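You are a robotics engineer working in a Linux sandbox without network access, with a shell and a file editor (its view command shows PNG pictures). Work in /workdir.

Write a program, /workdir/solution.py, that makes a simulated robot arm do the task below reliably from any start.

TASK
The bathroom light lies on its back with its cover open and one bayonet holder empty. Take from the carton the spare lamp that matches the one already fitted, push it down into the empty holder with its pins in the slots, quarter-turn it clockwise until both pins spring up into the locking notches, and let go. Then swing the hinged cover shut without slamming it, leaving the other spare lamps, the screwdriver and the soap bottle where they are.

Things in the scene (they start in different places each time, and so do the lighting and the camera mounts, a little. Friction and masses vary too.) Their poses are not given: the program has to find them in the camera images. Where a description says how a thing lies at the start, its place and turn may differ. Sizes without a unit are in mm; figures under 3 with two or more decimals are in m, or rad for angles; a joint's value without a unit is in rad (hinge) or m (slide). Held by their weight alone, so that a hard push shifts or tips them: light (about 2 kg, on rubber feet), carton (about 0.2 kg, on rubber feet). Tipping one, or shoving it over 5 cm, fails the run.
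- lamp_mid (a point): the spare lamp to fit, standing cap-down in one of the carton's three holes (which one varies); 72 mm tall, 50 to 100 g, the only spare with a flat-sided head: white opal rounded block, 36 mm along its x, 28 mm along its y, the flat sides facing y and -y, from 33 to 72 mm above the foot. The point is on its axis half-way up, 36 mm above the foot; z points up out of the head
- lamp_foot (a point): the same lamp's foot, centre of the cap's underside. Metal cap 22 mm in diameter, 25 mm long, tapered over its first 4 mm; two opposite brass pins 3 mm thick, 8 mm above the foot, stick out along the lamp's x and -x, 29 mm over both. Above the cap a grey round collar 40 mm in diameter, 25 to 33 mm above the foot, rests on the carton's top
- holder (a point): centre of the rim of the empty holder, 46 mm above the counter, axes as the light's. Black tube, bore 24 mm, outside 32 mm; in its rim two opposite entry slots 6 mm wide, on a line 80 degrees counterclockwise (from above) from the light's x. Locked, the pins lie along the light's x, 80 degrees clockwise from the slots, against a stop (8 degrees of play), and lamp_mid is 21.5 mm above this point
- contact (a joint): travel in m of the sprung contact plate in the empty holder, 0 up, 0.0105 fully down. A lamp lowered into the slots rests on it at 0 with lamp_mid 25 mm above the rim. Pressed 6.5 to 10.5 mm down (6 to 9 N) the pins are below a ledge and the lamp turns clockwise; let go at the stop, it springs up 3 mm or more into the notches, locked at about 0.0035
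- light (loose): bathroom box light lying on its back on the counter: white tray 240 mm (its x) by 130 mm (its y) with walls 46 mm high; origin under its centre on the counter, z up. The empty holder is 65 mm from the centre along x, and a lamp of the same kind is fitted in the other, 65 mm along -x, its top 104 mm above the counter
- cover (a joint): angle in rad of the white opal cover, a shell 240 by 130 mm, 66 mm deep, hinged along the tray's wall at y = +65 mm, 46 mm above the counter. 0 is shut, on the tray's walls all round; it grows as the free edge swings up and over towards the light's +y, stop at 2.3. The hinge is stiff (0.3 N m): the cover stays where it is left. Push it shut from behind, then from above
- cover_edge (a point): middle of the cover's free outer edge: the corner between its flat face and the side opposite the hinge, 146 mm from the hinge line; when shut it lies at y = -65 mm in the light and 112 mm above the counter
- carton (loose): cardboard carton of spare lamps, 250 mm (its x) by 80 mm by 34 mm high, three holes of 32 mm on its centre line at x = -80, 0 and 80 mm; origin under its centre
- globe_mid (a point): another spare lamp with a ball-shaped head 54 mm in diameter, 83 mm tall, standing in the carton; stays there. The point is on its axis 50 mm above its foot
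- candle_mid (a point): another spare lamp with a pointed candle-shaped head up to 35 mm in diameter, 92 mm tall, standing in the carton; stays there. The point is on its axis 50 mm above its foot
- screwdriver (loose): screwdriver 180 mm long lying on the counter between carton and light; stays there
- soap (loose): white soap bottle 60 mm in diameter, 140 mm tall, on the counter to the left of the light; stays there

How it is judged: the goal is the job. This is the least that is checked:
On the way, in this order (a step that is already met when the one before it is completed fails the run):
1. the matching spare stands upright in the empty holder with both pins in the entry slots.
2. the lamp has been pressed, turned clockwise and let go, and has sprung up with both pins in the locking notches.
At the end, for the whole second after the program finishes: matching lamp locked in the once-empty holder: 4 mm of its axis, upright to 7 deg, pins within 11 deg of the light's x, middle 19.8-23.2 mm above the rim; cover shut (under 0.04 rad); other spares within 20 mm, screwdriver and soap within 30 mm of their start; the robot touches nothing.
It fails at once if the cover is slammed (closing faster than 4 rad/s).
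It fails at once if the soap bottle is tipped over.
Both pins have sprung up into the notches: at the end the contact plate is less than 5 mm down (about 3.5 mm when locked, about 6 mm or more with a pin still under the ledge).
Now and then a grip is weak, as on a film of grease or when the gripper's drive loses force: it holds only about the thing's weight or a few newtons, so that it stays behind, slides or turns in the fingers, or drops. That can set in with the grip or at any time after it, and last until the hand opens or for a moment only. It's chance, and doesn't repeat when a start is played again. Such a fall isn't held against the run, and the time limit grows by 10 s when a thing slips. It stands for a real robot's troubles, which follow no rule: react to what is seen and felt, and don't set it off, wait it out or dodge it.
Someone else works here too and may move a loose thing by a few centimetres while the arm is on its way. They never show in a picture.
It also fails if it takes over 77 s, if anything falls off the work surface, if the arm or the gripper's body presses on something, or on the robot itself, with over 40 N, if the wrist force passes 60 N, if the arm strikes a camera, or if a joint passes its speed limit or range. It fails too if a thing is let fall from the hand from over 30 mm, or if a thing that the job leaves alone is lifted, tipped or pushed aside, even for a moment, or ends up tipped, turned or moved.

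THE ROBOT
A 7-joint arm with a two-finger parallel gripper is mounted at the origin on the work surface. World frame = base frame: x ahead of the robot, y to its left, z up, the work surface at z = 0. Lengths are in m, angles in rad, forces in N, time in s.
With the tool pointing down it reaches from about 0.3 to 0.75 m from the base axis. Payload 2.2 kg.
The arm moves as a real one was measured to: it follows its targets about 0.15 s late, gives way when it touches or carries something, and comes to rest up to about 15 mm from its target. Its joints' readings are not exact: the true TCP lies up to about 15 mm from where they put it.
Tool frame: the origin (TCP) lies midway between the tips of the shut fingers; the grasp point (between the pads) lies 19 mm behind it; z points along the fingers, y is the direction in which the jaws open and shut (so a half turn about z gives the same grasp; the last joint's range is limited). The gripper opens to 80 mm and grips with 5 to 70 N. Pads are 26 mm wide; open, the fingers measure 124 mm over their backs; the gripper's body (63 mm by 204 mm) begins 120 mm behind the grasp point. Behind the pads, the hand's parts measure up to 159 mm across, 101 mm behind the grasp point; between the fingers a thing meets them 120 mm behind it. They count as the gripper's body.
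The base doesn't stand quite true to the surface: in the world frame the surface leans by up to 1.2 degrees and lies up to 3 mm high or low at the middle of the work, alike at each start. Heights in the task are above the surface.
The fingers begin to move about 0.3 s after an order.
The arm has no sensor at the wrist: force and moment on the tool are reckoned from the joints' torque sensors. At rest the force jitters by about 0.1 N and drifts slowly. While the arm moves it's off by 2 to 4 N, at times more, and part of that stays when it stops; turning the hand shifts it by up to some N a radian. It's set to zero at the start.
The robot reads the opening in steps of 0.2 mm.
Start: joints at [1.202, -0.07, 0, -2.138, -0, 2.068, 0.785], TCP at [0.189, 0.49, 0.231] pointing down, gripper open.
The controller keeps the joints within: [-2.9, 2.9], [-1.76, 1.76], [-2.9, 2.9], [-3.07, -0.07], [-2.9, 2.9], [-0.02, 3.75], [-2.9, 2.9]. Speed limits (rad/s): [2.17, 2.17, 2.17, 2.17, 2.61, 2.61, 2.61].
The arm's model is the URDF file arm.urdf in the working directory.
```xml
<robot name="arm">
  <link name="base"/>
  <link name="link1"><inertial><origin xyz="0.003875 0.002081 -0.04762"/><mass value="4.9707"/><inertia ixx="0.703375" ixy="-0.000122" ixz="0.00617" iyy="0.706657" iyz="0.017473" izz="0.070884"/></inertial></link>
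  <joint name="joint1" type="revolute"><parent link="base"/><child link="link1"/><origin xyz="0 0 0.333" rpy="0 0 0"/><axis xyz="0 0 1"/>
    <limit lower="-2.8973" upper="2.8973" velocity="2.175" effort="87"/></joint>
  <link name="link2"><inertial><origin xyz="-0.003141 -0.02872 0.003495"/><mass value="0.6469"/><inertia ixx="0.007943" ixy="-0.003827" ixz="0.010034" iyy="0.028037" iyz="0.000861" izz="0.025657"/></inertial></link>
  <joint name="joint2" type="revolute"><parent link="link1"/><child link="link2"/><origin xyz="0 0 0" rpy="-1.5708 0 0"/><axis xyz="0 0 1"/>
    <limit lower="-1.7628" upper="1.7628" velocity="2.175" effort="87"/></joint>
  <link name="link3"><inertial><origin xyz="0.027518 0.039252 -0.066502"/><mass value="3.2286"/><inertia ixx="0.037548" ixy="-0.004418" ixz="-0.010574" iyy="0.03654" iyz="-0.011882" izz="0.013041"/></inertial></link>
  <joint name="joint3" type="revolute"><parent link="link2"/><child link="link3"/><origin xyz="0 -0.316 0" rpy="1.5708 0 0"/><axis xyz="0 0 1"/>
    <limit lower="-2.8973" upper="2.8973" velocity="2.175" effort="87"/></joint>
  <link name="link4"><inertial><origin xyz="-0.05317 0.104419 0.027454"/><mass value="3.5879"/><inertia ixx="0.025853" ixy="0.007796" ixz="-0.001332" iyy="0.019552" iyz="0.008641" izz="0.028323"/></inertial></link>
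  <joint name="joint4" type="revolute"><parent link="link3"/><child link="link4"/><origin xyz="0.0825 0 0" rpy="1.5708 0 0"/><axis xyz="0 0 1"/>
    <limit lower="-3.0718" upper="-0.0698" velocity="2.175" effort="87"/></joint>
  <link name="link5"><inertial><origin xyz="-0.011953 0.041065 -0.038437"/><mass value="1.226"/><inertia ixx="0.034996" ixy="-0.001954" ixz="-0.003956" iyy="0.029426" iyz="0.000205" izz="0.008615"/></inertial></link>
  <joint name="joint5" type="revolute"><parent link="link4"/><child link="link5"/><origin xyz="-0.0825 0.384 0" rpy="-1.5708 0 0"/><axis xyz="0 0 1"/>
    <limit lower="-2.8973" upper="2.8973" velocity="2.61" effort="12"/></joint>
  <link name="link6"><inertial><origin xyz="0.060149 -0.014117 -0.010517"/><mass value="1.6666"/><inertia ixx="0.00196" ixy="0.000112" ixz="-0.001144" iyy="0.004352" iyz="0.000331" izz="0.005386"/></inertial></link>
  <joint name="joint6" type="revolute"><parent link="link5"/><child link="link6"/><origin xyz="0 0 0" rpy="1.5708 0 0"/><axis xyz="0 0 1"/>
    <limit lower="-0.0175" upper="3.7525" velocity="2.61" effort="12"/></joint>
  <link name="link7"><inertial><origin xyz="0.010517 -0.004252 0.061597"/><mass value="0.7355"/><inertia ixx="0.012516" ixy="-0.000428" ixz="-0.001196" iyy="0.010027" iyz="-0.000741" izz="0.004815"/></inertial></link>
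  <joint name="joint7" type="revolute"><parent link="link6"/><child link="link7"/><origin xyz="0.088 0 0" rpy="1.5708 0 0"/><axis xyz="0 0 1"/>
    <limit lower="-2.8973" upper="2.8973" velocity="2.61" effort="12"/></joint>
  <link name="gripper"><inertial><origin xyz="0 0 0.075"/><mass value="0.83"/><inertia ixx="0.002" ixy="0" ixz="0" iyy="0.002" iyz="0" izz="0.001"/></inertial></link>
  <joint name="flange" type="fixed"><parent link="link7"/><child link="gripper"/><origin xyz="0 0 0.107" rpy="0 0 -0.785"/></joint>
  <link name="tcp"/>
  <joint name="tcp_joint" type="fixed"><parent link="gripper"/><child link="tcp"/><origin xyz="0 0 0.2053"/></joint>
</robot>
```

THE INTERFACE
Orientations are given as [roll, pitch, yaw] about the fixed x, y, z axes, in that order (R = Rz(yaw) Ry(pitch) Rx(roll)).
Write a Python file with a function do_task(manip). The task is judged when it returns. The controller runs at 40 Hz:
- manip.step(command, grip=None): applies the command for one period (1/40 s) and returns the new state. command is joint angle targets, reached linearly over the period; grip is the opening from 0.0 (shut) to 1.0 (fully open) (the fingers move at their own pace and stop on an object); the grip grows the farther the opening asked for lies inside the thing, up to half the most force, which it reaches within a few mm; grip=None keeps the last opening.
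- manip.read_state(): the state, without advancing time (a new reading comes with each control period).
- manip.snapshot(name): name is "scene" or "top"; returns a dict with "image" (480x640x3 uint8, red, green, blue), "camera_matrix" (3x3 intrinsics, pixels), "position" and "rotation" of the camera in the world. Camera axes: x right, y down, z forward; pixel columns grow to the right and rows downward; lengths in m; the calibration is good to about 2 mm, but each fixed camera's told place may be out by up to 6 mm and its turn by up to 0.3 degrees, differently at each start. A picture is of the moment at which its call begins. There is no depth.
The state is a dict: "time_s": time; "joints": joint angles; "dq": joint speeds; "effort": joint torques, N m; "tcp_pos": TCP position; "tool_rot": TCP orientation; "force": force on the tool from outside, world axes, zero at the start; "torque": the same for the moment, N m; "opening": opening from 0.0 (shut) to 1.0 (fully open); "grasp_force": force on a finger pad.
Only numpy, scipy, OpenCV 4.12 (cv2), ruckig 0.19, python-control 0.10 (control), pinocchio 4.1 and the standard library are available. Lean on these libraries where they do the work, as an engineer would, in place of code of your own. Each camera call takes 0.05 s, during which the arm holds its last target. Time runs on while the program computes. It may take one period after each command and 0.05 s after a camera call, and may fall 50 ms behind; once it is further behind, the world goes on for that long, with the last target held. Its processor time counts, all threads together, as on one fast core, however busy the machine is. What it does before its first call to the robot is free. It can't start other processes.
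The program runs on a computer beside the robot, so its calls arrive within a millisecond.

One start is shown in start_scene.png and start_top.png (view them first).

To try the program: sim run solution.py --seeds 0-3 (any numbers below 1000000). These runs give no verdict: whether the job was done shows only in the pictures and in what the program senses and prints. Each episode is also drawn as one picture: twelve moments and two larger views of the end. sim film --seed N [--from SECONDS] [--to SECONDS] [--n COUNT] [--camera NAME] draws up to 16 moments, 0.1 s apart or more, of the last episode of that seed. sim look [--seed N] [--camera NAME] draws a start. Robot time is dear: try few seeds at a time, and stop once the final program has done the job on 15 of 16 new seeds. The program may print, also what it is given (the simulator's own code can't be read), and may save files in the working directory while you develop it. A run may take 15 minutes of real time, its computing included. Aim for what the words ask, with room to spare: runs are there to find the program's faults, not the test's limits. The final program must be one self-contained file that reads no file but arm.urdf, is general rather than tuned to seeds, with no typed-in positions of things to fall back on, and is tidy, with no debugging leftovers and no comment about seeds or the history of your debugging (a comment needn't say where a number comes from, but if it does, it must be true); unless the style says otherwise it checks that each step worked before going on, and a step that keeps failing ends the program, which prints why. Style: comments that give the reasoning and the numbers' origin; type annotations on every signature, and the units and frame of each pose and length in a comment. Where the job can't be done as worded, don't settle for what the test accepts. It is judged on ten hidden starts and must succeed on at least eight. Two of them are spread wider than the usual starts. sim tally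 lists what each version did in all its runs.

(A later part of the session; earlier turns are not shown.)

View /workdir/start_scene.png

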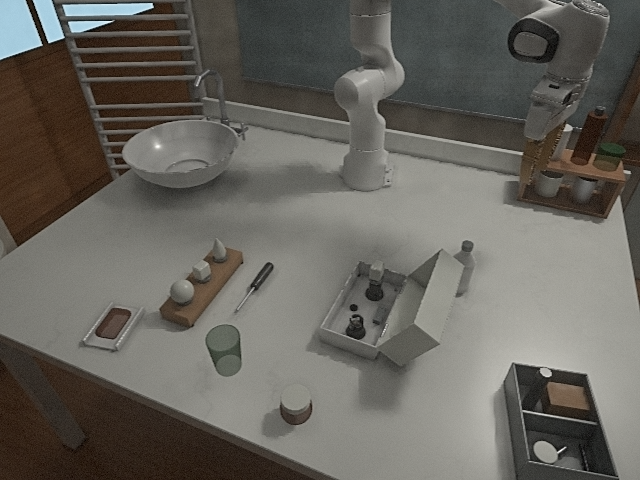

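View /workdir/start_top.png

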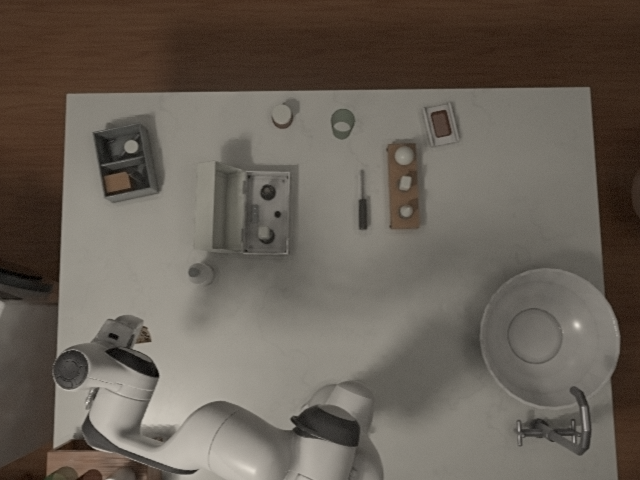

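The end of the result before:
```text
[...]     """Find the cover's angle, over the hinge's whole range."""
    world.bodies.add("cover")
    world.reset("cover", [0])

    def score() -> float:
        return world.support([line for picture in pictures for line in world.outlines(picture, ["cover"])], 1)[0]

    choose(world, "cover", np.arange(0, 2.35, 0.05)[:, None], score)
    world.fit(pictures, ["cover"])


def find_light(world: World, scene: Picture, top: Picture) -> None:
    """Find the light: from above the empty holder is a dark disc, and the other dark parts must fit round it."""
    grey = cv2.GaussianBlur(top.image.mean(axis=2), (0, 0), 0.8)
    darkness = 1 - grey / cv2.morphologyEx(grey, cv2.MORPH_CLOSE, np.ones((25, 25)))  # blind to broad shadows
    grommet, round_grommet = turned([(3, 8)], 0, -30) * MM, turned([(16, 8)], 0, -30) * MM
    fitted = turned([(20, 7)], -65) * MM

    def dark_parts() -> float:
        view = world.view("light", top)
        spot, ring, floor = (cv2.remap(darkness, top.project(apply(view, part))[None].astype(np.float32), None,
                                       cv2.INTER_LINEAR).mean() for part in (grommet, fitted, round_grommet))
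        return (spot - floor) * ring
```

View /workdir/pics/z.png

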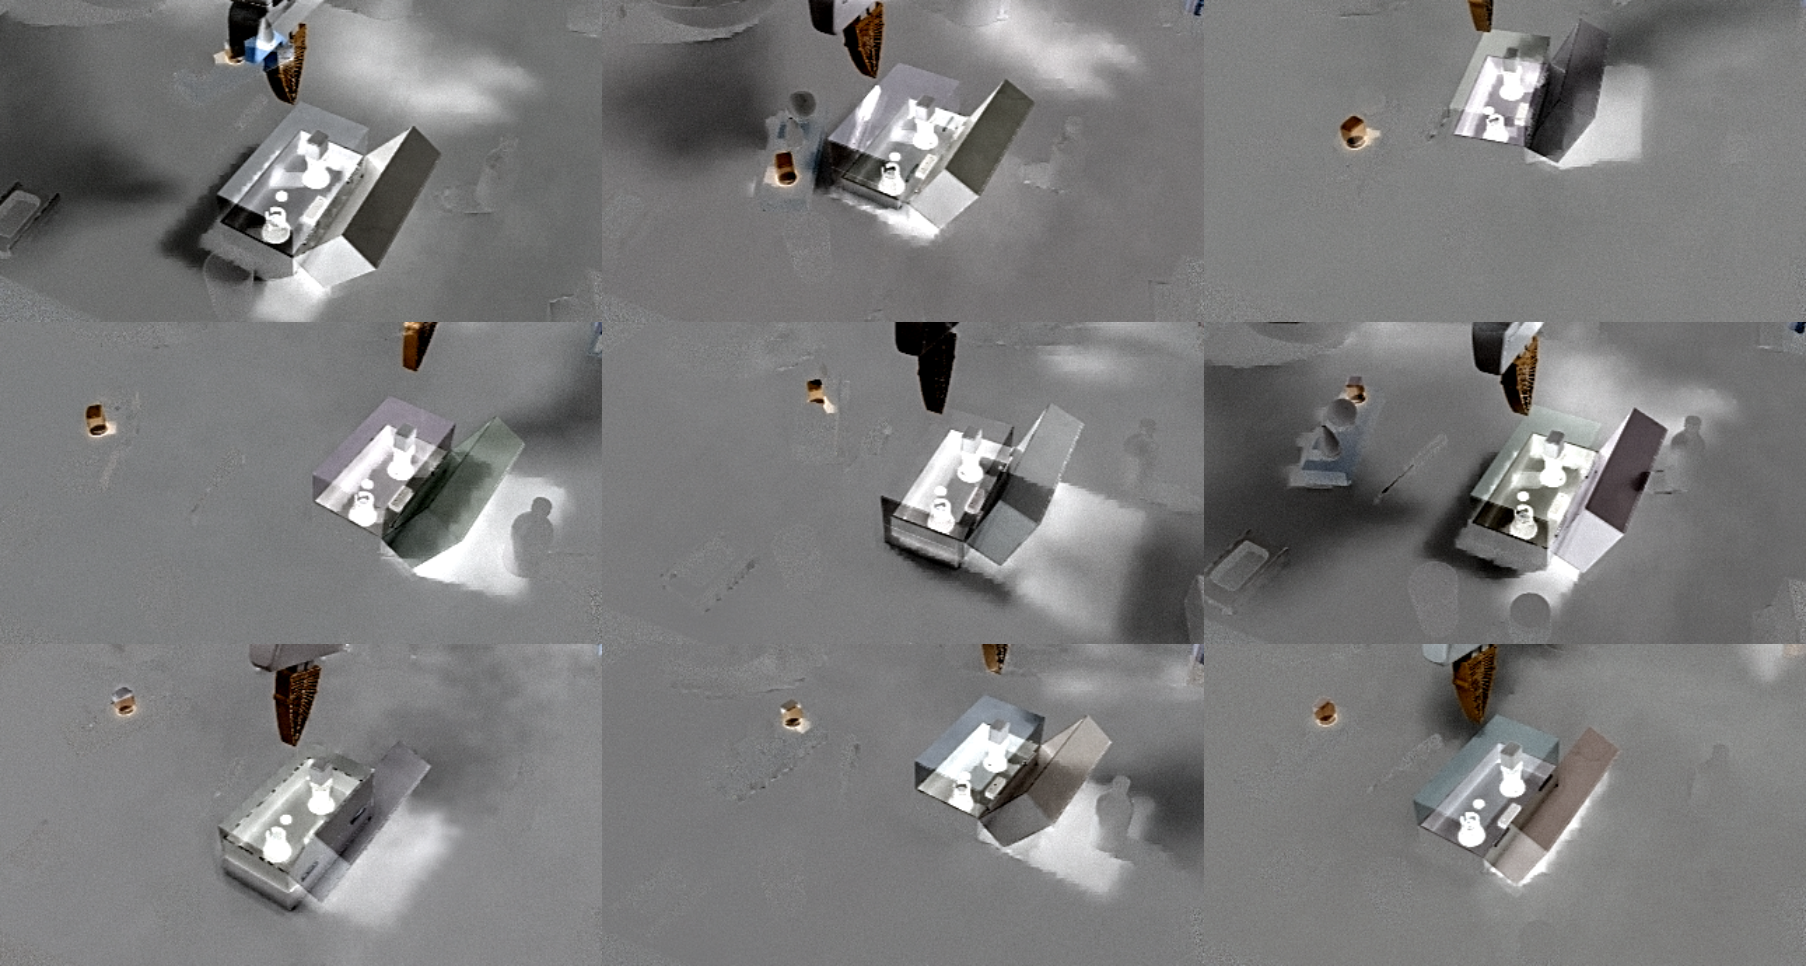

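```bash
cd /workdir; sed -n '750,1010p' solution.py
```

```bash
cd /workdir; sed -n '1,60p;155,158p' solution.py; sed -n '1095,1150p' solution.py
```

```text
STEADY_LOAD = np.array([-0.08, -0.95, 0.05, 0.68, 0.08, 0.08, -0.05])
JOINT_SPEED = 1.4   # rad/s, two thirds of the lowest limit
TRAVEL_HEIGHT = 0.22  # of the TCP; the cover's rim is at most 176 mm high

Way = Callable[[float], Pose]  # world poses of the TCP, from 0 to 1


def timing(duration: float, ramp: float) -> Iterator[float]:
    """Progress from 0 to 1, one value per period: a smooth move that would take a duration (s) at its top speed."""
    request, trajectory = ruckig.InputParameter(1), ruckig.Trajectory(1)
    speed = 1 / max(duration, 0.02)
    request.target_position = [1.0]
    request.max_velocity, request.max_acceleration, request.max_jerk = [speed], [2 * speed / ramp], [4 * speed / ramp ** 2]
    ruckig.Ruckig(1).calculate(request, trajectory)
    for time in np.arange(PERIOD, trajectory.duration + PERIOD, PERIOD):
        yield trajectory.at_time(time)[0][0]


def tilt_of(tool: Pose) -> Array:
    """The horizontal rotation vector (rad, world axes) that tilts a tool from pointing down to a world pose."""
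    return np.cross(-Z, tool.rotation[:, 2]) / np.sinc(np.arccos(np.clip(-tool.rotation[2, 2], -1, 1)) / np.pi)


def coordinates(tool: Pose) -> Array:
    """A world pose of the TCP as radius (m), bearing (rad), height (m), the tilt's x and y (rad), and the hand's
    turn (rad), which is about the angle of joint 7."""
    (x, y, z), tilt = tool.translation, tilt_of(tool)
    bearing = np.arctan2(y, x)
    return np.array([np.hypot(x, y), bearing, z, *tilt[:2], wrap(bearing + 45 * DEG - yaw_of(pose(turn=-tilt) * tool))])


def handier(tool: Pose, turn: float = 0.0) -> Pose:
    """A TCP pose or its half turn, which is the same grasp: the one with joint 7 nearer to a turn (rad)."""
    return tool if abs(wrap(coordinates(tool)[5] - turn)) < np.pi / 2 else tool * pose(turn=np.pi * Z)


def between(start: Pose, goal: Pose) -> Way:
    """The way between two poses of the TCP. It swings round the base and keeps joint 7 within its range."""
    first, last = coordinates(start), coordinates(goal)

    def way(share: float) -> Pose:
        radius, bearing, z, tilt_x, tilt_y, turn = first + share * (last - first)
        return (pose((radius * np.cos(bearing), radius * np.sin(bearing), z), (tilt_x, tilt_y, 0))
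                * pose(turn=(bearing + 45 * DEG - turn) * Z) * FLIP)

    return way


def joint_path(way: Way, joints: Array, margin: float = 0.07) -> Array:
    """Joint angles at 16 evenly spaced points of a way, starting near the given ones, a margin inside the limits; rad."""
    path = np.array([joints := inverse(way(share), joints) for share in np.linspace(0, 1, 16)])
    if np.any(path < MODEL.lowerPositionLimit + margin) or np.any(path > MODEL.upperPositionLimit - margin):
        raise Failure(f"the way to {way(1.0).translation.round(3)} leads too near a joint's limit")
    return path


def raised(frame: Pose, height: float) -> Pose:
    """A world pose shifted up by a height (m)."""
    return pose(height * Z) * frame


def at_height(frame: Pose, height: float) -> Pose:
    """A world pose shifted up or down to a world z (m)."""
    return raised(frame, height - frame.translation[2])


def overhead(tool: Pose) -> Pose:
    """A world pose of the TCP taken to the travelling height, and drawn in to the 0.74 m that is in easy reach there."""
    spot = tool.translation[:2] * min(1.0, 0.74 / np.hypot(*tool.translation[:2]))
    return Pose(tool.rotation, np.append(spot, TRAVEL_HEIGHT))


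def stretch(tool: Pose) -> float:
    """Distance (m) from shoulder to wrist for a world pose of the TCP; 0.72 is a straight arm. Lengths from the URDF."""
    axis = tool.rotation[:, 2]
    span = tool.translation - 0.3123 * axis - 0.333 * Z
    return float(np.hypot(span @ axis, np.linalg.norm(np.cross(span, axis)) - 0.088))


class Arm:
    """Moves the TCP to world poses, as corrected by the estimate of the joints' errors."""

    def __init__(self, manip: Any, world: World) -> None:
        self.manip, self.world = manip, world
        self.state = manip.read_state()
        self.plan = deque([np.array(self.state["joints"])] * 5, maxlen=5)  # the latest planned joint readings
        self.command = self.plan[-1]
        self.load = STEADY_LOAD.copy()  # N m, learned by integral action
        self.grip = 1.0
        self.wrenches = deque([np.zeros(6)], maxlen=4)
        self.zero = np.zeros(6)

    @property
    def actual(self) -> Pose:
        """Where the TCP is."""
        return forward(self.state["joints"] + self.world["joints"])

    @property
    def planned(self) -> Pose:
        """Where the TCP has last been sent."""
        return forward(self.plan[-1] + self.world["joints"])

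    @property
    def gap(self) -> float:
        """Distance (m) between the pads."""
        return self.state["opening"] * FULL_GAP

    @property
    def wrench(self) -> Array:
        """Force (N) and moment (N m) on the tool since the last tare, in world axes, averaged over 0.1 s."""
        return np.mean(self.wrenches, axis=0) - self.zero

    def tare(self) -> None:
        """Take the present reading as no contact."""
        self.zero = np.mean(self.wrenches, axis=0)

    def step(self, goal: Pose | None = None, soft: bool = False) -> None:
        """Run one period towards a world pose, by default the last one.

        Damping, inertia and friction are fed forward. In free space the remaining error is fed back too (gains tuned
        on a simulation of the fitted model). When soft it is not, so the arm gives way to what it touches.
        """
        offset, plan = self.world["joints"], self.plan
        plan.append(plan[-1] if goal is None else inverse(goal, plan[-1] + offset) - offset)
        speed, acceleration = (plan[4] - plan[3]) / PERIOD, (plan[4] - 2 * plan[3] + plan[2]) / PERIOD ** 2
        error = (plan[0] + plan[1]) / 2 - self.state["joints"]
        flange, tip = jacobian(plan[4], FLANGE), jacobian(plan[4])
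        compliance = np.linalg.inv(JOINT_SPRING + flange.T @ FLANGE_SPRING @ flange)
        torque = (JOINT_DAMPER + flange.T @ FLANGE_DAMPER @ flange) @ speed
        if soft:
            # The joint springs alone would turn being held up into a sideways push: make that force vertical.
            sag = compliance @ tip[2]
            correction = (sag / (tip[2] @ sag) - np.linalg.pinv(tip)[:, 2]) * (tip[2] @ error)
            torque += 0.8 * FRICTION * np.clip(speed / 0.005, -1, 1)
        else:
            correction = 0.5 * np.clip(error, -0.03, 0.03)
            self.load += FRICTION * np.clip(error / 0.005, -1, 1) * PERIOD
            self.load = np.clip(self.load, STEADY_LOAD - 1.5 * FRICTION, STEADY_LOAD + 1.5 * FRICTION)
            torque += pin.crba(MODEL, DATA, plan[4]) @ np.clip(acceleration, -5, 5)  # no jolt when a move is cut short
            torque += 0.8 * FRICTION * np.clip(speed / 0.005 + error / 0.002, -1, 1)
        self.command = plan[4] + compliance @ (torque + self.load) + correction
        self.state = self.manip.step(self.command, self.grip)
        self.wrenches.append(np.concatenate([self.state["force"], self.state["torque"]]))

    def wait(self, duration: float, soft: bool = False) -> None:
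        """Hold the pose for a time (s)."""
        for _ in range(round(duration / PERIOD)):
            self.step(soft=soft)

    def follow(self, way: Way, duration: float, ramp: float = 0.25, stop: Callable[[], bool] | None = None,
               soft: bool = False) -> bool:
        """Follow a way in a duration plus a ramp (s), or slower if a joint needs it. False if stop() cut it short."""
        path = joint_path(way, self.plan[-1] + self.world["joints"])
        duration = max(duration, np.abs(np.diff(path, axis=0)).max() * (len(path) - 1) / JOINT_SPEED)
        for share in timing(duration, ramp):
            self.step(way(share), soft)
            if stop and stop():
                return False
        return True

    def move(self, goal: Pose, speed: float = 0.5, stop: Callable[[], bool] | None = None, soft: bool = False) -> bool:
        """Move to a world pose at up to about a speed (m/s). False if stop() cut the move short."""
        length = np.linalg.norm(goal.translation - self.planned.translation)
        return self.follow(between(self.planned, goal), length / speed, min(0.25 + length, 0.5), stop, soft)

    def settle(self) -> None:
        """Wait, for up to 0.8 s, until the TCP rests within half a mm of its goal."""
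        for count in range(32):
            before = self.actual
            self.step()
            if count >= 4 and all(np.linalg.norm(difference(other, self.actual)[:3]) < limit
                                  for other, limit in ((self.planned, 0.5 * MM), (before, 0.08 * MM))):
                return

    def order_gap(self, gap: float) -> None:
        """Send the pads to a gap (m) from the next period on."""
        self.grip = gap / FULL_GAP

    def set_gap(self, gap: float) -> None:
        """Send the pads to a gap (m) and wait, giving way, until they stop; they start 0.3 s late."""
        self.order_gap(gap)
        self.wait(0.4, soft=True)
        for _ in range(16):
            before = self.gap
            self.wait(0.075, soft=True)
            if abs(self.gap - before) < 0.3 * MM:
                return

    def look(self, camera: str, count: int = 2) -> Picture:
        """A picture, averaged over some frames against noise. The arm must be at rest."""
        before = self.manip.read_state()
        shots = [self.manip.snapshot(camera) for _ in range(count)]
        self.state = self.manip.read_state()
        return Picture(camera, shots, {**before, "joints": (3 * before["joints"] + self.state["joints"]) / 4})


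# ---------------------------------------------------------------------------------------------- righting a fallen lamp

FALLEN_GAP = 52 * MM  # round a fallen lamp: 8 mm to spare on each side of its 36 mm
# Points (m, tool frame) on the gripper's body and the wrist behind it.
BULK_POINTS = np.vstack([box((-32, 0, 32), np.linspace(-102, 102, 9), (-139, -172, -205)),
                         turned([(60, z) for z in (-240, -290, -340, -390)])[::3]]) * MM


def finger_points(gap: float) -> Array:
    """Points (m, tool frame) on the pads and the backs of the fingers at a gap (m)."""
    return np.array([(x, side * (gap / MM / 2 + y), z) for x in (-13, 0, 13) for side in (-1, 1)
                     for z in range(0, -125, -10) for y in (0, min(-0.53 * z, 40))]) * MM


def try_out(world: World, joints: Array, stops: Sequence[Pose]) -> Array | None:
    """The joint angles (rad) after visiting some world poses, or None if out of reach or in collision on the way."""
    fingers = finger_points(FALLEN_GAP)
    for start, goal in itertools.pairwise([forward(joints), *stops]):
        try:
            path = joint_path(between(start, goal), joints, 0.15)
        except Failure:
            return None
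        # Near a straight wrist or elbow, the small corrections still to come would swing the joints far.
        if min(np.linalg.svd(np.delete(jacobian(angles), 2, axis=1), compute_uv=False)[-1] for angles in path) < 0.04:
            return None
        joints, tools = path[-1], [forward(angles) for angles in path[1::2]]
        wrists = np.array([forward(angles, WRIST).translation for angles in path[1::2]])
        for points, margin in ((np.vstack([apply(tool, fingers) for tool in tools]), 1.5 * MM),
                               (np.vstack([apply(tool, BULK_POINTS) for tool in tools]), 12 * MM), (wrists, 90 * MM)):
            if world.clearance(points).min() < margin:
                return None
    return joints


def fallen_grasp(world: World, tilt: float) -> Pose:
    """The TCP's world pose on the fallen lamp's head, the hand leaning over the head's end by a tilt (rad).
    The fingertips' corners stay 4 mm from the collar and from the floor."""
    floor = world.frame("fallen") * world.posture.inverse()
    return floor * pose((4 * MM + 13 * MM * np.cos(tilt), 0, 4 * MM + 13 * MM * np.sin(tilt)), tilt * Y) * FLIP


def leaning_in_hole(world: World, hole: float, heading: float, lean: float) -> Pose:
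    """World pose of a lamp in the carton's hole at x = hole (m) that leans on its collar's edge, towards a world
    heading (rad). The frame's x points that way. Let go, it drops upright, its weight being inside that edge."""
    carton = world.frame("carton")
    edge = carton * pose((hole, 0, CARTON_TOP), (heading - yaw_of(carton)) * Z) * pose(21 * MM * X, lean * Y)
    return edge * pose(np.array([-20, 0, -25]) * MM)


@dataclass
class Righting:
    """How to stand a fallen lamp up: the hand leans one way to grip it, and the other way to set it down (rad)."""
    tilt: float     # of the hand at the grasp
    flip: float     # half a turn of the hand, or none
    heading: float  # world direction in which the lamp leans in the hole
    lean: float

    def grasp(self, world: World) -> Pose:
        """The TCP's world pose at the grasp."""
        return fallen_grasp(world, self.tilt) * pose(turn=self.flip * Z)

    def lamp_in_hand(self, world: World) -> Pose:
        """The lamp's foot in the tool's frame, with its x towards the side that lay on the floor."""
        roll = np.pi / 2 if world.posture is FLAT_SIDE_DOWN else 0.0
        return self.grasp(world).actInv(world.frame("fallen")) * pose(turn=-roll * Z)
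```

```text
"""Fit the matching spare lamp into the bathroom light's empty bayonet holder and shut the cover.

The cap has 1 mm of clearance in the holder, while the cameras' told places and the arm's joint readings are each
out by several times that. So one Kalman filter (World) estimates those errors together with the places of the
things, by fitting the outlines of simple solids to edges in both cameras. The hand and its goal are seen by the
same cameras, so what error remains is common to both. Touch does the last millimetre.

Units are m, rad, s and N, and pixels where a comment says px. Poses are in the world (base) frame unless a comment
names another frame. Sizes come from the task's description unless they are marked as measured.
"""
from __future__ import annotations

import itertools
from collections import deque
from dataclasses import dataclass
from typing import Any, Callable, Iterator, Sequence

import cv2
import numpy as np
import pinocchio as pin
import ruckig
from scipy.spatial import ConvexHull

Array = np.ndarray
Pose = pin.SE3
MM = 1e-3
DEG = np.pi / 180
X, Y, Z = np.eye(3)


class Failure(Exception):
    """A step that cannot be done; it ends the program."""


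def pose(position: Sequence[float] = (0, 0, 0), turn: Sequence[float] = (0, 0, 0)) -> Pose:
    """A pose from a position (m) and a rotation vector (rad), both in the parent frame."""
    return Pose(pin.exp3(np.asarray(turn, float)), np.asarray(position, float))


def apply(frame: Pose, points: Array) -> Array:
    """Points (m) given in a frame, expressed in its parent."""
    return points @ frame.rotation.T + frame.translation


def yaw_of(frame: Pose) -> float:
    """Heading (rad) of a frame's x axis, counterclockwise from its parent's x."""
    return float(np.arctan2(frame.rotation[1, 0], frame.rotation[0, 0]))


def wrap(angle: float, period: float = 2 * np.pi) -> float:
    """The equivalent angle (rad) nearest to zero."""
    return (angle + period / 2) % period - period / 2


# ---------------------------------------------------------------------------------------------- kinematics

MODEL = pin.buildModelFromUrdf("arm.urdf")
DATA = MODEL.createData()
TCP, FLANGE, WRIST = (MODEL.getFrameId(name) for name in ("tcp", "gripper", "link6"))
FULL_GAP = 80 * MM           # between the pads
                  walls((-120, 120), (-130, 0), (0, 66), 0.2) + [box((-120, 120), (-130, 0), (65.8, 66))]],
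        "carton": [Solid(box((-125.6, 125.6), (-40.6, 40.6), (0, 34)), WARM)],
        "soap": [Solid(turned([(29, 0), (29, 85), (12, 116)]), EITHER), Solid(turned([(13.3, 127), (13.3, 140)]), DARK)],
        "globe": [Solid(globe, PALE), Solid(collar)],

class Slipped(Exception):
    """The lamp is not, or is no longer, between the fingers."""


class Job:
    """The steps of the job, each with its own check."""

    def __init__(self, manip: Any) -> None:
        """Find the things from the start pose, where the arm hides none of them."""
        self.world = world = World()
        self.arm = Arm(manip, world)
        self.start_joints = self.arm.plan[-1]
        scene, self.first_top = self.arm.look("scene"), self.arm.look("top")
        find_light(world, scene, self.first_top)
        find_carton(world, scene, self.first_top)
        find_spare(world, scene, self.first_top)
        find_soap(world, [scene, self.first_top])
        self.first_places = {name: world.frame(name) for name in ("light", "carton")}
        self.hole = min(HOLES, key=lambda x: abs(x - world["spare"][0]))  # m along the carton's x

    def run(self) -> None:
        """Fit the lamp, starting again from wherever it is after a slip, and shut the cover."""
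        for _ in range(TRIES):
            try:
                self.grasp()
                if self.world.spare_in == "carton":
                    if not self.lift():
                        continue
                    self.carry()
                    self.seat()
                elif not self.press():
                    self.seat()
                felt_locked = self.lock()
                pictures = self.go_behind_cover()
                if felt_locked and self.looks_locked(pictures):
                    self.shut_cover(pictures[0])
                    return
                if not self.see_in_holder(pictures):
                    raise Slipped
                print("the lamp may not be locked: gripping it again")
            except Slipped:
                print("the lamp is not in the hand")
                self.recover()
        raise Failure("the lamp is still not locked in the holder")

    # ---- moving and looking

    def sight(self, thing: str) -> tuple[Picture, Picture]:
        """At rest, look at the hand and at the thing it is about to work on."""
        self.arm.settle()
        scene, top = self.arm.look("scene"), self.arm.look("top", 1)
        follow_hand(self.world, scene, top)
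        follow_thing(self.world, scene, thing)
        if "held" in self.world.bodies:
            self.check_grip()
```

```bash
cd /workdir && wc -l src/*.py && cat src/a_head.py src/b_shapes.py src/c_vision.py
```

```bash
cd /workdir && cat src/d_arm.py
```

```bash
cd /workdir && head -c 29000 src/e_task.py
```

```bash
cd /workdir && tail -c +29001 src/e_task.py
```

```text
   93 src/a_head.py
  102 src/b_shapes.py
  544 src/c_vision.py
  206 src/d_arm.py
  519 src/e_task.py
 1464 total
"""Fit the matching spare lamp into the bathroom light's empty bayonet holder and shut the cover.

The cap has 1 mm of clearance in the holder, while the cameras' told places and the arm's joint readings are each
out by several times that. So one Kalman filter (World) estimates those errors together with the places of the
things, by fitting the outlines of simple solids to edges in both cameras. The hand and its goal are seen by the
same cameras, so what error remains is common to both. Touch does the last millimetre.

Units are m, rad, s and N, and pixels where a comment says px. Poses are in the world (base) frame unless a comment
names another frame. Sizes come from the task's description unless they are marked as measured.
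"""
from __future__ import annotations

import itertools
from collections import deque
from dataclasses import dataclass
from typing import Any, Callable, Iterator, Sequence

import cv2
import numpy as np
import pinocchio as pin
import ruckig
from scipy.spatial import ConvexHull

Array = np.ndarray
Pose = pin.SE3
MM = 1e-3
DEG = np.pi / 180
X, Y, Z = np.eye(3)


class Failure(Exception):
    """A step that cannot be done; it ends the program."""


def pose(position: Sequence[float] = (0, 0, 0), turn: Sequence[float] = (0, 0, 0)) -> Pose:
    """A pose from a position (m) and a rotation vector (rad), both in the parent frame."""
    return Pose(pin.exp3(np.asarray(turn, float)), np.asarray(position, float))


def apply(frame: Pose, points: Array) -> Array:
    """Points (m) given in a frame, expressed in its parent."""
    return points @ frame.rotation.T + frame.translation


def yaw_of(frame: Pose) -> float:
    """Heading (rad) of a frame's x axis, counterclockwise from its parent's x."""
    return float(np.arctan2(frame.rotation[1, 0], frame.rotation[0, 0]))


def wrap(angle: float, period: float = 2 * np.pi) -> float:
    """The equivalent angle (rad) nearest to zero."""
    return (angle + period / 2) % period - period / 2


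# ---------------------------------------------------------------------------------------------- kinematics

MODEL = pin.buildModelFromUrdf("arm.urdf")
DATA = MODEL.createData()
TCP, FLANGE, WRIST = (MODEL.getFrameId(name) for name in ("tcp", "gripper", "link6"))
FULL_GAP = 80 * MM           # between the pads
FLIP = pose(turn=np.pi * X)  # tool pointing down, its x along its parent's x


def forward(joints: Array, link: int = TCP) -> Pose:
    """World pose of a link at the given joint angles (rad)."""
    pin.framesForwardKinematics(MODEL, DATA, joints)
    return DATA.oMf[link].copy()


def jacobian(joints: Array, link: int = TCP) -> Array:
    """Velocity of a link (m/s, rad/s, world axes) per joint speed."""
    return pin.computeFrameJacobian(MODEL, DATA, joints, link, pin.LOCAL_WORLD_ALIGNED)


def difference(goal: Pose, start: Pose) -> Array:
    """Shift (m) and rotation vector (rad), in world axes, that take one pose to the other."""
    return np.concatenate([goal.translation - start.translation, pin.log3(goal.rotation @ start.rotation.T)])


def inverse(goal: Pose, joints: Array) -> Array:
    """Joint angles (rad) near the given ones that put the TCP at a world pose."""
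    joints = joints.copy()
    ease = np.array([1, 1, 0.02, 1, 1, 1, 1])  # sparing joint 3 keeps the elbow up
    for _ in range(30):
        error = difference(goal, forward(joints))
        if np.abs(error).max() < 1e-6:
            return joints
        rates = jacobian(joints)
        step = ease * (rates.T @ np.linalg.solve(rates * ease @ rates.T + 1e-8 * np.eye(6), error))
        joints += step / max(1.0, np.abs(step).max() / 0.4)
    raise Failure(f"the point {goal.translation.round(3)} is out of reach")


# ---------------------------------------------------------------------------------------------- shapes

# How a solid's outline shows: as a step in a mix of red, green and blue. DARK and WARM rise going inwards. For PALE
# (a lamp's head) and EITHER (white on white) the lighting decides which side is brighter, so the sign is ignored.
DARK, WARM, PALE, EITHER = "dark", "warm", "pale", "either"
MIXES = {DARK: (-0.3, -0.45, -0.25), WARM: (0.7, 0.0, -1.0), PALE: (-0.1, 0.2, 0.7), EITHER: (0.3, 0.45, 0.25)}


class Solid:
    """A convex part of a body. Without a tone it only hides what lies behind it."""

    def __init__(self, corners: Array, tone: str | None = None) -> None:
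        """The corners are in mm in the body's frame; they are kept in m."""
        hull = ConvexHull(corners * MM)
        self.corners = hull.points[hull.vertices]
        self.planes = np.unique(hull.equations.round(6), axis=0)
        self.centre = self.corners.mean(axis=0)
        self.radius = np.linalg.norm(self.corners - self.centre, axis=1).max()
        self.tone = tone


def box(xs: Sequence[float], ys: Sequence[float], zs: Sequence[float]) -> Array:
    """Every combination of the coordinates: with two of each, the corners of a box."""
    return np.array(list(itertools.product(xs, ys, zs)), float)


def turned(profile: Sequence[tuple[float, float]], x: float = 0, y: float = 0) -> Array:
    """Corners of a body of revolution about an upright axis at (x, y), from (radius, height) pairs; mm."""
    angles = np.linspace(0, 2 * np.pi, 24, endpoint=False)
    return np.array([(x + r * np.cos(a), y + r * np.sin(a), z) for r, z in profile for a in angles])


def walls(xs: Sequence[float], ys: Sequence[float], zs: Sequence[float], thickness: float) -> list[Array]:
    """The corners of the four upright walls of a box with these extents; mm."""
    return [box((xs[0], xs[0] + thickness), ys, zs), box((xs[1] - thickness, xs[1]), ys, zs),
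            box(xs, (ys[0], ys[0] + thickness), zs), box(xs, (ys[1] - thickness, ys[1]), zs)]


def make_shapes() -> dict[str, list[Solid]]:
    """Each body's solids, in mm in its own frame.

    The sizes with decimals, and those the description lacks, were measured by fitting to recorded pictures: they are
    where the edges appear, which for a lamp's head is about 1.3 mm inside its stated size.
    """
    head = np.vstack([box((-16.6, 16.6), (-10.2, 10.2), (37, 69.5)), box((-14.1, 14.1), (-12.7, 12.7), (37, 69.5)),
                      box((-14.1, 14.1), (-10.2, 10.2), (34.5, 72))])
    collar = turned([(20, 25), (20, 33)])
    lamp = [Solid(head, PALE), Solid(collar, DARK), Solid(turned([(8, 0), (11, 4), (11, 25)]), EITHER)]
    globe = turned([(27 * np.sin(a), 56 - 27 * np.cos(a)) for a in np.linspace(0.3, np.pi - 0.15, 8)])
    flange, tube = [(23.3, 3), (23.3, 6.2)], [(15.7, 6.2), (15.7, 45)]  # of a holder
    # A finger is a wedge; its frame is the tool's, shifted to its pad.
    profile = [(0.7, 0), (1.2, 0), (17.2, -30), (28.9, -60), (37.7, -90), (38.8, -124.4), (0.7, -124.4)]
    finger = [Solid(np.array([(x, y, z) for x in (-12.5, 12.5) for y, z in profile]), WARM)]
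    # The dark, sloping cap on link 6, which the top camera sees when the arm hides the fingers from it.
    across, along, depth = turned([(33.9, 0), (33.9, -1)]).T
    return {
        "light": [Solid(turned(part, x), DARK) for x in (65, -65) for part in (flange, tube)]
        + [Solid(turned([(9.1, 3), (9.1, 7)], 0, -30), DARK)]  # a black grommet in the tray's floor
        + [Solid(wall) for wall in walls((-120, 120), (-65, 65), (0, 46), 3)]
        + [Solid(part + (-65, 0, 31.5)) for part in (head, collar)],  # the lamp that is already fitted
        "cover": [Solid(sheet, EITHER) for sheet in  # about the hinge; thin sheets, whose outlines are its creases
                  walls((-120, 120), (-130, 0), (0, 66), 0.2) + [box((-120, 120), (-130, 0), (65.8, 66))]],
        "carton": [Solid(box((-125.6, 125.6), (-40.6, 40.6), (0, 34)), WARM)],
        "soap": [Solid(turned([(29, 0), (29, 85), (12, 116)]), EITHER), Solid(turned([(13.3, 127), (13.3, 140)]), DARK)],
        "globe": [Solid(globe, PALE), Solid(collar)],
        "candle": [Solid(turned([(12, 33), (17.5, 48), (14.7, 62), (1.7, 92)]), PALE), Solid(collar)],
        "spare": [Solid(head, PALE), Solid(collar)],  # the matching lamp with its cap in the carton or the holder,
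        "held": lamp,                                 # in the hand,
        "fallen": lamp,                               # or loose
        "left": finger,
        "right": finger,
        "hand": [Solid(box((-32, 32), (-102, 102), (-205, -139))), Solid(turned([(45, -205), (45, -345)]))],
        "wrist": [Solid(np.c_[86.6 + across, 72.6 - 0.22 * across + depth, along], DARK)],
    }


SHAPES = make_shapes()

# The scene's fixed geometry, in m.
HOLES = (-80 * MM, 0.0, 80 * MM)     # along the carton's x
CARTON_TOP = 34 * MM
SPARE_FOOT = 9 * MM                  # above the counter: the collar, 25 mm up the lamp, rests on the carton
HINGE = np.array([0, 65, 46]) * MM   # in the light's frame
HOLDER = np.array([65, 0, 46]) * MM  # centre of the empty holder's rim, in the light's frame
COLLAR_TOP = 33 * MM                 # above the lamp's foot
GRIP_HEIGHT = 39 * MM                # of the fingertips above the foot: on the flats, and clear of the collar
# Heights of the lamp's foot above the holder's rim: pins resting on the rim, lamp resting on the contact plate,
# locked, and pressed fully down.
ON_PINS, ON_PLATE, LOCKED, PRESSED = -6.5 * MM, -11 * MM, -14.5 * MM, -21.5 * MM
SLOT_TURN, STOP_TURN = 80 * DEG, -8 * DEG  # of the pins, counterclockwise from the light's x


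def lying(half_width: float, roll: float) -> Pose:
    """The foot of a lamp that rests on its collar and on the top edge of a side a half width (m) from its axis,
    in a frame on the floor under the collar's upper edge whose x points to the head. Roll (rad) picks that side."""
    dip = np.arctan2(20 * MM - half_width, 39 * MM)
    return pose(turn=(np.pi / 2 + dip) * Y) * pose((-20 * MM, 0, -COLLAR_TOP), roll * Z)


FLAT_SIDE_DOWN, NARROW_SIDE_DOWN = lying(14 * MM, np.pi / 2), lying(18 * MM, 0)


# ---------------------------------------------------------------------------------------------- pictures

class Picture:
    """One camera's view, with the arm's readings at that moment."""

    def __init__(self, camera: str, shots: Sequence[dict], state: dict) -> None:
        self.camera = camera
        self.matrix = np.asarray(shots[0]["camera_matrix"])
        self.told = Pose(pin.rpy.rpyToMatrix(np.asarray(shots[0]["rotation"])), np.asarray(shots[0]["position"]))
        self.joints = np.asarray(state["joints"])
        self.gap = state["opening"] * FULL_GAP
        image = sum(shot["image"].astype(np.float32) for shot in shots)
        # The grey counter fills most of the middle of both views: scaling it to 1 removes the lighting's level and tint.
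        self.image = cv2.transform(image, np.diag(1 / np.median(image[140:340:4, 160:480:4], axis=(0, 1))))
        self._layers: dict[str, Array] = {}

    def layer(self, tone: str) -> Array:
        """The tone's gradient along the columns and rows, in counter brightnesses per px."""
        if tone not in self._layers:
            mix = cv2.GaussianBlur(cv2.transform(self.image, np.array([MIXES[tone]])), (3, 3), 0.6)
            self._layers[tone] = cv2.merge([cv2.Scharr(mix, -1, *order, scale=1 / 32) for order in ((1, 0), (0, 1))])
        return self._layers[tone]

    def project(self, points: Array) -> Array:
        """Pixels of points (m) in the camera's frame."""
        return (points @ self.matrix.T)[:, :2] / points[:, 2:]

    def contrast(self, tone: str, pixels: Array, normals: Array) -> Array:
        """The tone's rise (per px) against n outward normals, at n by m pixels."""
        gradient = cv2.remap(self.layer(tone), pixels.astype(np.float32), None, cv2.INTER_LINEAR)
        rise = -(gradient[..., 0] * normals[:, :1] + gradient[..., 1] * normals[:, 1:])
        return np.abs(rise) if tone in (PALE, EITHER) else rise


@dataclass
class Outline:
    """Visible points on the silhouettes of one body's solids of one tone."""
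    picture: Picture
    body: str
    tone: str
    points: Array   # m, in the body's frame
    normals: Array  # outward unit vectors in the image


def silhouette(picture: Picture, solid: Solid, view: Pose) -> tuple[Array, Array]:
    """Points (m, body frame) every 2 px round a solid, and their normals; view is the body in the camera's frame."""
    pixels = picture.project(apply(view, solid.corners))
    loop = cv2.convexHull(pixels.astype(np.float32), returnPoints=False)[:, 0]
    loop = np.append(loop, loop[0])
    sides = np.diff(pixels[loop], axis=0)
    lengths = np.linalg.norm(sides, axis=1)
    ends = np.cumsum(lengths)
    along = np.arange(1.0, ends[-1], 2.0)
    side = np.searchsorted(ends, along)
    share = ((ends[side] - along) / lengths[side])[:, None]
    points = share * solid.corners[loop[side]] + (1 - share) * solid.corners[loop[side + 1]]
    return points, sides[side, ::-1] * (1, -1) / lengths[side, None]


def entry(solid: Solid, view: Pose, rays: Array) -> Array:
    """Distance (m) at which unit rays from the camera, in its frame, meet a solid; infinite for a miss."""
    centre = view.act(solid.centre)
    near = (rays @ centre) ** 2 > centre @ centre - solid.radius ** 2
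    distance = np.full(len(rays), np.inf)
    if near.any():
        normals = solid.planes[:, :3] @ view.rotation.T
        rate = rays[near] @ normals.T + 1e-12
        crossing = (normals @ view.translation - solid.planes[:, 3]) / rate
        first = np.where(rate < 0, crossing, -np.inf).max(axis=1)
        distance[near] = np.where(first < np.where(rate > 0, crossing, np.inf).min(axis=1), first, np.inf)
    return distance


# ---------------------------------------------------------------------------------------------- the estimate

# What World estimates, with the standard deviation (m, rad) before any picture: somewhat over half of the stated
# bounds for the cameras and the surface, and loose for the things, which get a first guess from a search.
UNKNOWNS = {
    "scene": [3.5 * MM] * 3 + [0.17 * DEG] * 3,     # the camera's shift and turn from its told pose, world axes
    "top": [3.5 * MM] * 3 + [0.17 * DEG] * 3,
    "joints": [0.006] * 7,                          # true angles less the readings
    "surface": [2 * MM, 0.7 * DEG, 0.7 * DEG],      # height at the middle of the work, slopes along x and y
    "light": [20 * MM, 20 * MM, 5 * DEG],           # world x, y, yaw
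    "cover": [0.1],                                 # hinge angle
    "carton": [20 * MM, 20 * MM, 5 * DEG],          # world x, y, yaw
    "soap": [20 * MM, 20 * MM],                     # world x, y
    "spare": [3 * MM, 3 * MM, 0.3 * MM, 10 * DEG],  # x, y, z, yaw in the frame of what it rests in
    "held": [0.7 * MM, 0.7 * MM, DEG],              # see World.in_hand
}
ENDS = np.cumsum([len(spread) for spread in UNKNOWNS.values()])
PART = {name: slice(end - len(spread), end) for (name, spread), end in zip(UNKNOWNS.items(), ENDS)}
< truncated lines 293-475 >
...edges(outline, pixels + shift, window)
                noise = 1.2 if outline.tone == EITHER else 0.5  # px
                weights = strengths / (1 + (offsets / (0.4 * window)) ** 2) / noise ** 2
                # A model's faults are shared by all its points, so they don't average out: give each outline its
                # own small shift (0.15 px) and distortion (0.7 %), and eliminate these.
                spread = np.c_[np.full(len(pixels), 0.15), 0.007 * (pixels - pixels.mean(axis=0))]
                faults = (outline.normals[:, :, None] * spread[:, None]).reshape(len(pixels), 6)
                weighted = weights[:, None] * row
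                weighted -= weights[:, None] * faults @ np.linalg.solve(
                    np.eye(6) + faults.T @ (weights[:, None] * faults), faults.T @ weighted)
                normal += row.T @ weighted
                pull += weighted.T @ (offsets + outline.normals @ shift)
            self.mean += np.linalg.solve(normal, pull)
        self.covariance = np.linalg.inv((normal + normal.T) / 2)
        return self.support([outline for outline in outlines if outline.tone != EITHER] or outlines)[0]

    def clearance(self, points: Array) -> Array:
        """For each world point (m), a lower bound on its distance (m) from the counter and the known things on it."""
        room = apply(self.on_surface(0, 0).inverse(), points)[:, 2]
        for body in self.bodies - ON_ARM - {"spare", "fallen"}:
            local = apply(self.frame(body).inverse(), points)
            for solid in SHAPES[body]:
                near = np.linalg.norm(local - solid.centre, axis=1) < solid.radius + 0.1
                outside = (local[near] @ solid.planes[:, :3].T + solid.planes[:, 3]).max(axis=1)
                room[near] = np.minimum(room[near], outside)
        return room


def find_edges(outline: Outline, pixels: Array, window: float) -> tuple[Array, Array]:
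    """Offset (px) along each normal to the strongest edge within the window, and how clear it is (0 to 1)."""
    steps = np.arange(-window - 0.5, window + 0.6, 0.5)
    rise = outline.picture.contrast(outline.tone, pixels[:, None] + steps[:, None] * outline.normals[:, None],
                                    outline.normals)
    best, each = rise[:, 1:-1].argmax(axis=1) + 1, np.arange(len(rise))
    before, peak, after = (rise[each, best + i] for i in (-1, 0, 1))
    is_peak = (peak >= before) & (peak >= after)
    offsets = steps[best] + is_peak * 0.25 * (after - before) / np.maximum(2 * peak - before - after, 1e-6)
    return offsets, is_peak * np.clip(peak / CLEAR_EDGE, 0, 1) ** 2


# ---------------------------------------------------------------------------------------------- finding things

def within_reach(spot: Array) -> bool:
    """Whether a world x, y lies ahead of the base and within, or just beyond, the arm's reach."""
    return spot[0] > 0.1 and 0.25 < np.hypot(*spot) < 0.85


def blobs(world: World, top: Picture, mask: Array, height: float) -> Iterator[tuple[Array, Array, float]]:
    """For each patch within the arm's reach, taken to lie at a height (m): its bounding rectangle's world centre,
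    its long and short side (m) and the heading of the long side."""
    for contour in cv2.findContours(mask.astype(np.uint8), cv2.RETR_LIST, cv2.CHAIN_APPROX_SIMPLE)[0]:
        if cv2.contourArea(contour) > 20:
            centre, sides, angle = cv2.minAreaRect(world.back_project(top, contour[:, 0], height).astype(np.float32))
            if within_reach(np.array(centre)):
                yield np.array(centre), np.sort(sides)[::-1], (angle + 90 * (sides[1] > sides[0])) * DEG


def choose(world: World, name: str, values: Sequence[Sequence[float]], score: Callable[[], float]) -> float:
    """Set one part of the estimate to the value with the highest score, and return that score."""
    scores = []
    for value in values:
        world[name][:] = value
        scores.append(score())
    world[name][:] = values[int(np.argmax(scores))]
    return max(scores)


def find_cover(world: World, pictures: Sequence[Picture]) -> None:
    """Find the cover's angle, over the hinge's whole range."""
    world.bodies.add("cover")
    world.reset("cover", [0])

    def score() -> float:
        return world.support([line for picture in pictures for line in world.outlines(picture, ["cover"])], 1)[0]

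    choose(world, "cover", np.arange(0, 2.35, 0.05)[:, None], score)
    world.fit(pictures, ["cover"])


def find_light(world: World, scene: Picture, top: Picture) -> None:
    """Find the light: from above the empty holder is a dark disc, and the other dark parts must fit round it."""
    grey = cv2.GaussianBlur(top.image.mean(axis=2), (0, 0), 0.8)
    darkness = 1 - grey / cv2.morphologyEx(grey, cv2.MORPH_CLOSE, np.ones((25, 25)))  # blind to broad shadows
    grommet, round_grommet = turned([(3, 8)], 0, -30) * MM, turned([(16, 8)], 0, -30) * MM
    fitted = turned([(20, 7)], -65) * MM

    def dark_parts() -> float:
        view = world.view("light", top)
        spot, ring, floor = (cv2.remap(darkness, top.project(apply(view, part))[None].astype(np.float32), None,
                                       cv2.INTER_LINEAR).mean() for part in (grommet, fitted, round_grommet))
        return (spot - floor) * ring

    def score() -> float:
        return sum(world.support([line for line in world.outlines(picture, ["light"]) if line.tone == DARK], 9)[0]
                   for picture in (scene, top)) / 2

    guesses = []
    yaws = np.arange(-180, 180, 3) * DEG
    arms = HOLDER[0] * np.c_[np.cos(yaws), np.sin(yaws)]
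    for level in (0.4, 0.5, 0.6, 0.7):  # a sharp shadow can join the disc at the lower levels
        for centre, sides, _ in blobs(world, top, darkness > level, 0.015):
            if sides[0] < 60 * MM and sides[1] > 33 * MM:
                choose(world, "light", np.c_[centre - arms, yaws], dark_parts)
                guesses.append(world["light"].copy())
    if not guesses or choose(world, "light", guesses, score) < 0.4:
        raise Failure("the light is not to be seen")
    world.bodies.add("light")
    world.fit([scene, top], ["light"], 9)
    find_cover(world, [scene, top])


def find_carton(world: World, scene: Picture, top: Picture) -> None:
    """Find the carton: from above, the brown patch that is nearest to its size."""
    red, green, blue = cv2.split(cv2.GaussianBlur(top.image, (0, 0), 1.0))
    patches = [(np.abs(sides - (250 * MM, 80 * MM)).sum(), *centre, wrap(heading, np.pi))
               for level in (0.1, 0.17, 0.25)  # glare washes the colour out
               for centre, sides, heading in blobs(world, top, red - blue > level * green, 0.03)]
    if not patches or min(patches)[0] > 60 * MM:
        raise Failure("the carton is not to be seen")
    world.reset("carton", min(patches)[1:])
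    world.bodies.add("carton")
    world.fit([scene, top], ["carton"], 9)


def find_spare(world: World, scene: Picture, top: Picture) -> None:
    """Tell the three spares apart by their silhouettes, and find the turn of the flat-sided one."""
    def score(body: str) -> float:
        return world.agreement([scene], [body]) + world.agreement([top], [body])

    scores, places = {}, {}
    for hole in HOLES:
        world.holes = {"globe": hole, "candle": hole}
        scores["globe", hole], scores["candle", hole] = score("globe"), score("candle")
        turns = [(hole, 0, SPARE_FOOT, yaw) for yaw in np.arange(-90, 90, 7.5) * DEG]
        scores["spare", hole] = choose(world, "spare", turns, lambda: score("spare"))
        places[hole] = world["spare"].copy()
    lamps = ("spare", "globe", "candle")
    order = max(itertools.permutations(HOLES), key=lambda holes: sum(scores[pair] for pair in zip(lamps, holes)))
    world.holes = dict(zip(lamps[1:], order[1:]))
    world.bodies.update(lamps)
    world.reset("spare", places[order[0]])
    world.fit([scene, top], ["carton", "spare"])
    if world.agreement([scene, top], ["spare"]) < 0.3:
        raise Failure("no spare in the carton has a flat-sided head")


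def find_soap(world: World, pictures: Sequence[Picture]) -> None:
    """Find the soap bottle, by its grey cap and its sides, in the area behind the cover."""
    guesses = []
    for x, y in itertools.product(np.arange(-300, 301, 100) * MM, np.arange(200, 401, 100) * MM):
        middle = world.frame("light").act(np.array([x, y, 0]))[:2]
        world.reset("soap", middle)
        score, shift = world.scan(pictures, "soap", 52 * MM, 4 * MM)
        guesses.append((score, *(middle + shift)))
    world.reset("soap", max(guesses)[1:])
    world.bodies.add("soap")


def find_standing(world: World, pictures: Sequence[Picture], parent: str, feet: Sequence[Array],
                  least: float = 0.42) -> bool:
    """Look for the spare upright with its foot at one of some points (m) in the carton's or the light's frame.

    Least is the agreement asked for: recorded pictures gave up to 0.33 without the lamp and from 0.47 with it.
    """
    before, world.spare_in = world.save(), parent
    world.bodies.discard("spare")
    world.reset("spare", np.zeros(4), [2 * MM, 2 * MM, 2 * MM, 10 * DEG])
    guesses = [(*foot, yaw) for foot in feet for yaw in np.arange(-90, 90, 7.5) * DEG]
    choose(world, "spare", guesses, lambda: world.agreement(pictures, ["spare"]))
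    world.fit(pictures, ["spare"])
    if world.agreement(pictures, ["spare"]) < least:
        world.restore(before)
        return False
    world.bodies.add("spare")
    return True


def changes(world: World, top: Picture, first: Picture, places: dict[str, Pose]) -> Iterator[Array]:
    """World x, y of the spots that differ from the first picture from above, the most different first.

    The things may since have been moved from their first places (world poses), so a pixel counts only if it also
    differs from the first picture shifted along with each of them.
    """
    corners = np.array([[0.1, 0, 0.02], [-0.1, 0.05, 0.02], [-0.1, -0.05, 0.02]])  # any three points, m
    versions, now = [first.image], cv2.GaussianBlur(top.image, (0, 0), 1.0)
    for name, place in places.items():
        pairs = [top.project(apply(world.camera(top).actInv(frame), corners)).astype(np.float32)
                 for frame in (place, world.frame(name))]
        versions.append(cv2.warpAffine(first.image, cv2.getAffineTransform(*pairs), (640, 480)))
    change = np.min([np.abs(now - cv2.GaussianBlur(image, (0, 0), 1.0))[..., 1] for image in versions], axis=0)
    change = cv2.GaussianBlur(change, (0, 0), 4.0)
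    rows, columns = np.nonzero((change == cv2.dilate(change, np.ones((21, 21)))) & (change > 0.03))
    spots = world.back_project(top, np.c_[columns, rows][np.argsort(-change[rows, columns])], 0.02)
    carton, hand = world.frame("carton"), forward(top.joints).translation[:2]
    for spot in spots:  # the emptied hole and the hand differ too
        on_carton = np.all(np.abs(carton.actInv(np.append(spot, 0))[:2]) < (125 * MM, 40 * MM))
        if within_reach(spot) and not on_carton and np.linalg.norm(spot - hand) > 0.2:
            yield spot


def find_fallen(world: World, scene: Picture, top: Picture, spots: Iterator[Array]) -> bool:
    """Look for the spare lying on its side near one of the first four spots (world x, y)."""
    before, pictures, results = world.save(), (scene, top), []
    for spot, posture in itertools.product(itertools.islice(spots, 4), (FLAT_SIDE_DOWN, NARROW_SIDE_DOWN)):
        world.posture, guesses = posture, []
        for yaw in np.arange(0, 360, 15) * DEG:
            world.reset("spare", (*spot, 0, yaw))
            score, shift = world.scan(pictures, "fallen", 21 * MM, 3 * MM)
            guesses.append((score, *(spot + shift), 0, yaw))
        world.reset("spare", max(guesses)[1:], [4 * MM, 4 * MM, 2 * MM, 10 * DEG])
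        world.fit(pictures, ["fallen"])
        axis = apply(world.frame("fallen"), box([0], [0], (5, 30, 50, 65)) * MM)
        agreement = world.agreement(pictures, ["fallen"])
        # Measured: right matches agree from about 0.4. Wrong ones that do as well overlap another thing or are dark.
        column, row = top.project(apply(world.view("fallen", top), np.array([[0, 0, 53 * MM]])))[0].round().astype(int)
        white = top.image[row - 2:row + 3, column - 2:column + 3].min() > 0.55
        if agreement > 0.37 and white and world.clearance(axis).min() > 5 * MM:
            results.append((agreement, posture, world.save()))
        world.restore(before)
    if results:
        _, world.posture, estimate = max(results, key=lambda result: result[0])
        world.restore(estimate)
    return bool(results)


def follow_hand(world: World, scene: Picture, top: Picture) -> None:
    """Correct the joints' errors: the wrist's cap from above, and the fingers from the front."""
    world.loosen("joints", [0.0005] * 7)  # for what constant errors don't explain
    before = world.save()
    if world.fit([top], ["wrist"], 10) < 0.85:  # tilted out of sight, or over something dark
        world.restore(before)
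    before = world.save()
    if world.fit([scene], ["left", "right"], 6) < 0.35:
        world.restore(before)


def follow_thing(world: World, scene: Picture, name: str) -> None:
    """Look again at the light or the carton, which someone may have moved by a few cm."""
    bodies = ["light", "cover"] if name == "light" else ["carton"]
    before, place = world.save(), world[name].copy()
    world.loosen(name, UNKNOWNS[name])
    reach = 28  # px, over 50 mm
    choose(world, name, place + np.outer([0, -5, 5, -10, 10, -15, 15], (0, 0, DEG)),
           lambda: world.support(world.outlines(scene, bodies), reach)[0])
    if world.fit([scene], bodies, reach) < 0.3:
        raise Failure(f"the {name} is no longer to be seen")
    shift = np.hypot(*(world[name] - place)[:2])
    if shift < 2.5 * MM and abs(world[name][2] - place[2]) < 1.5 * DEG:
        world.restore(before)  # not moved: keep what both cameras saw
    else:
        print(f"the {name} has moved by {shift / MM:.0f} mm")


def follow_held(world: World, scene: Picture) -> None:
    """Look whether the lamp has slid or swung in the fingers.

    The fingers hide most of it, so this is out by up to 4 mm (measured). The grasp is known better than that, and
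    only a larger change that fits the picture clearly better is believed.
    """
    before, gripped, as_gripped = world.save(), world["held"].copy(), world.agreement([scene], ["held"])
    slides = [(gripped[0], height, gripped[2]) for height in np.arange(COLLAR_TOP, 70 * MM, 3 * MM)]
    choose(world, "held", slides, lambda: world.support(world.outlines(scene, ["held"]), 1)[0])
    world.loosen("held", [2 * MM, 3 * MM, 2 * DEG])
    world.fit([scene], ["held"])
    slide = np.hypot(*(world["held"] - gripped)[:2])
    if slide < 5 * MM or world.agreement([scene], ["held"]) < as_gripped + 0.15:
        world.restore(before)
    else:
        print(f"the lamp has slid {slide / MM:.0f} mm in the fingers")
```

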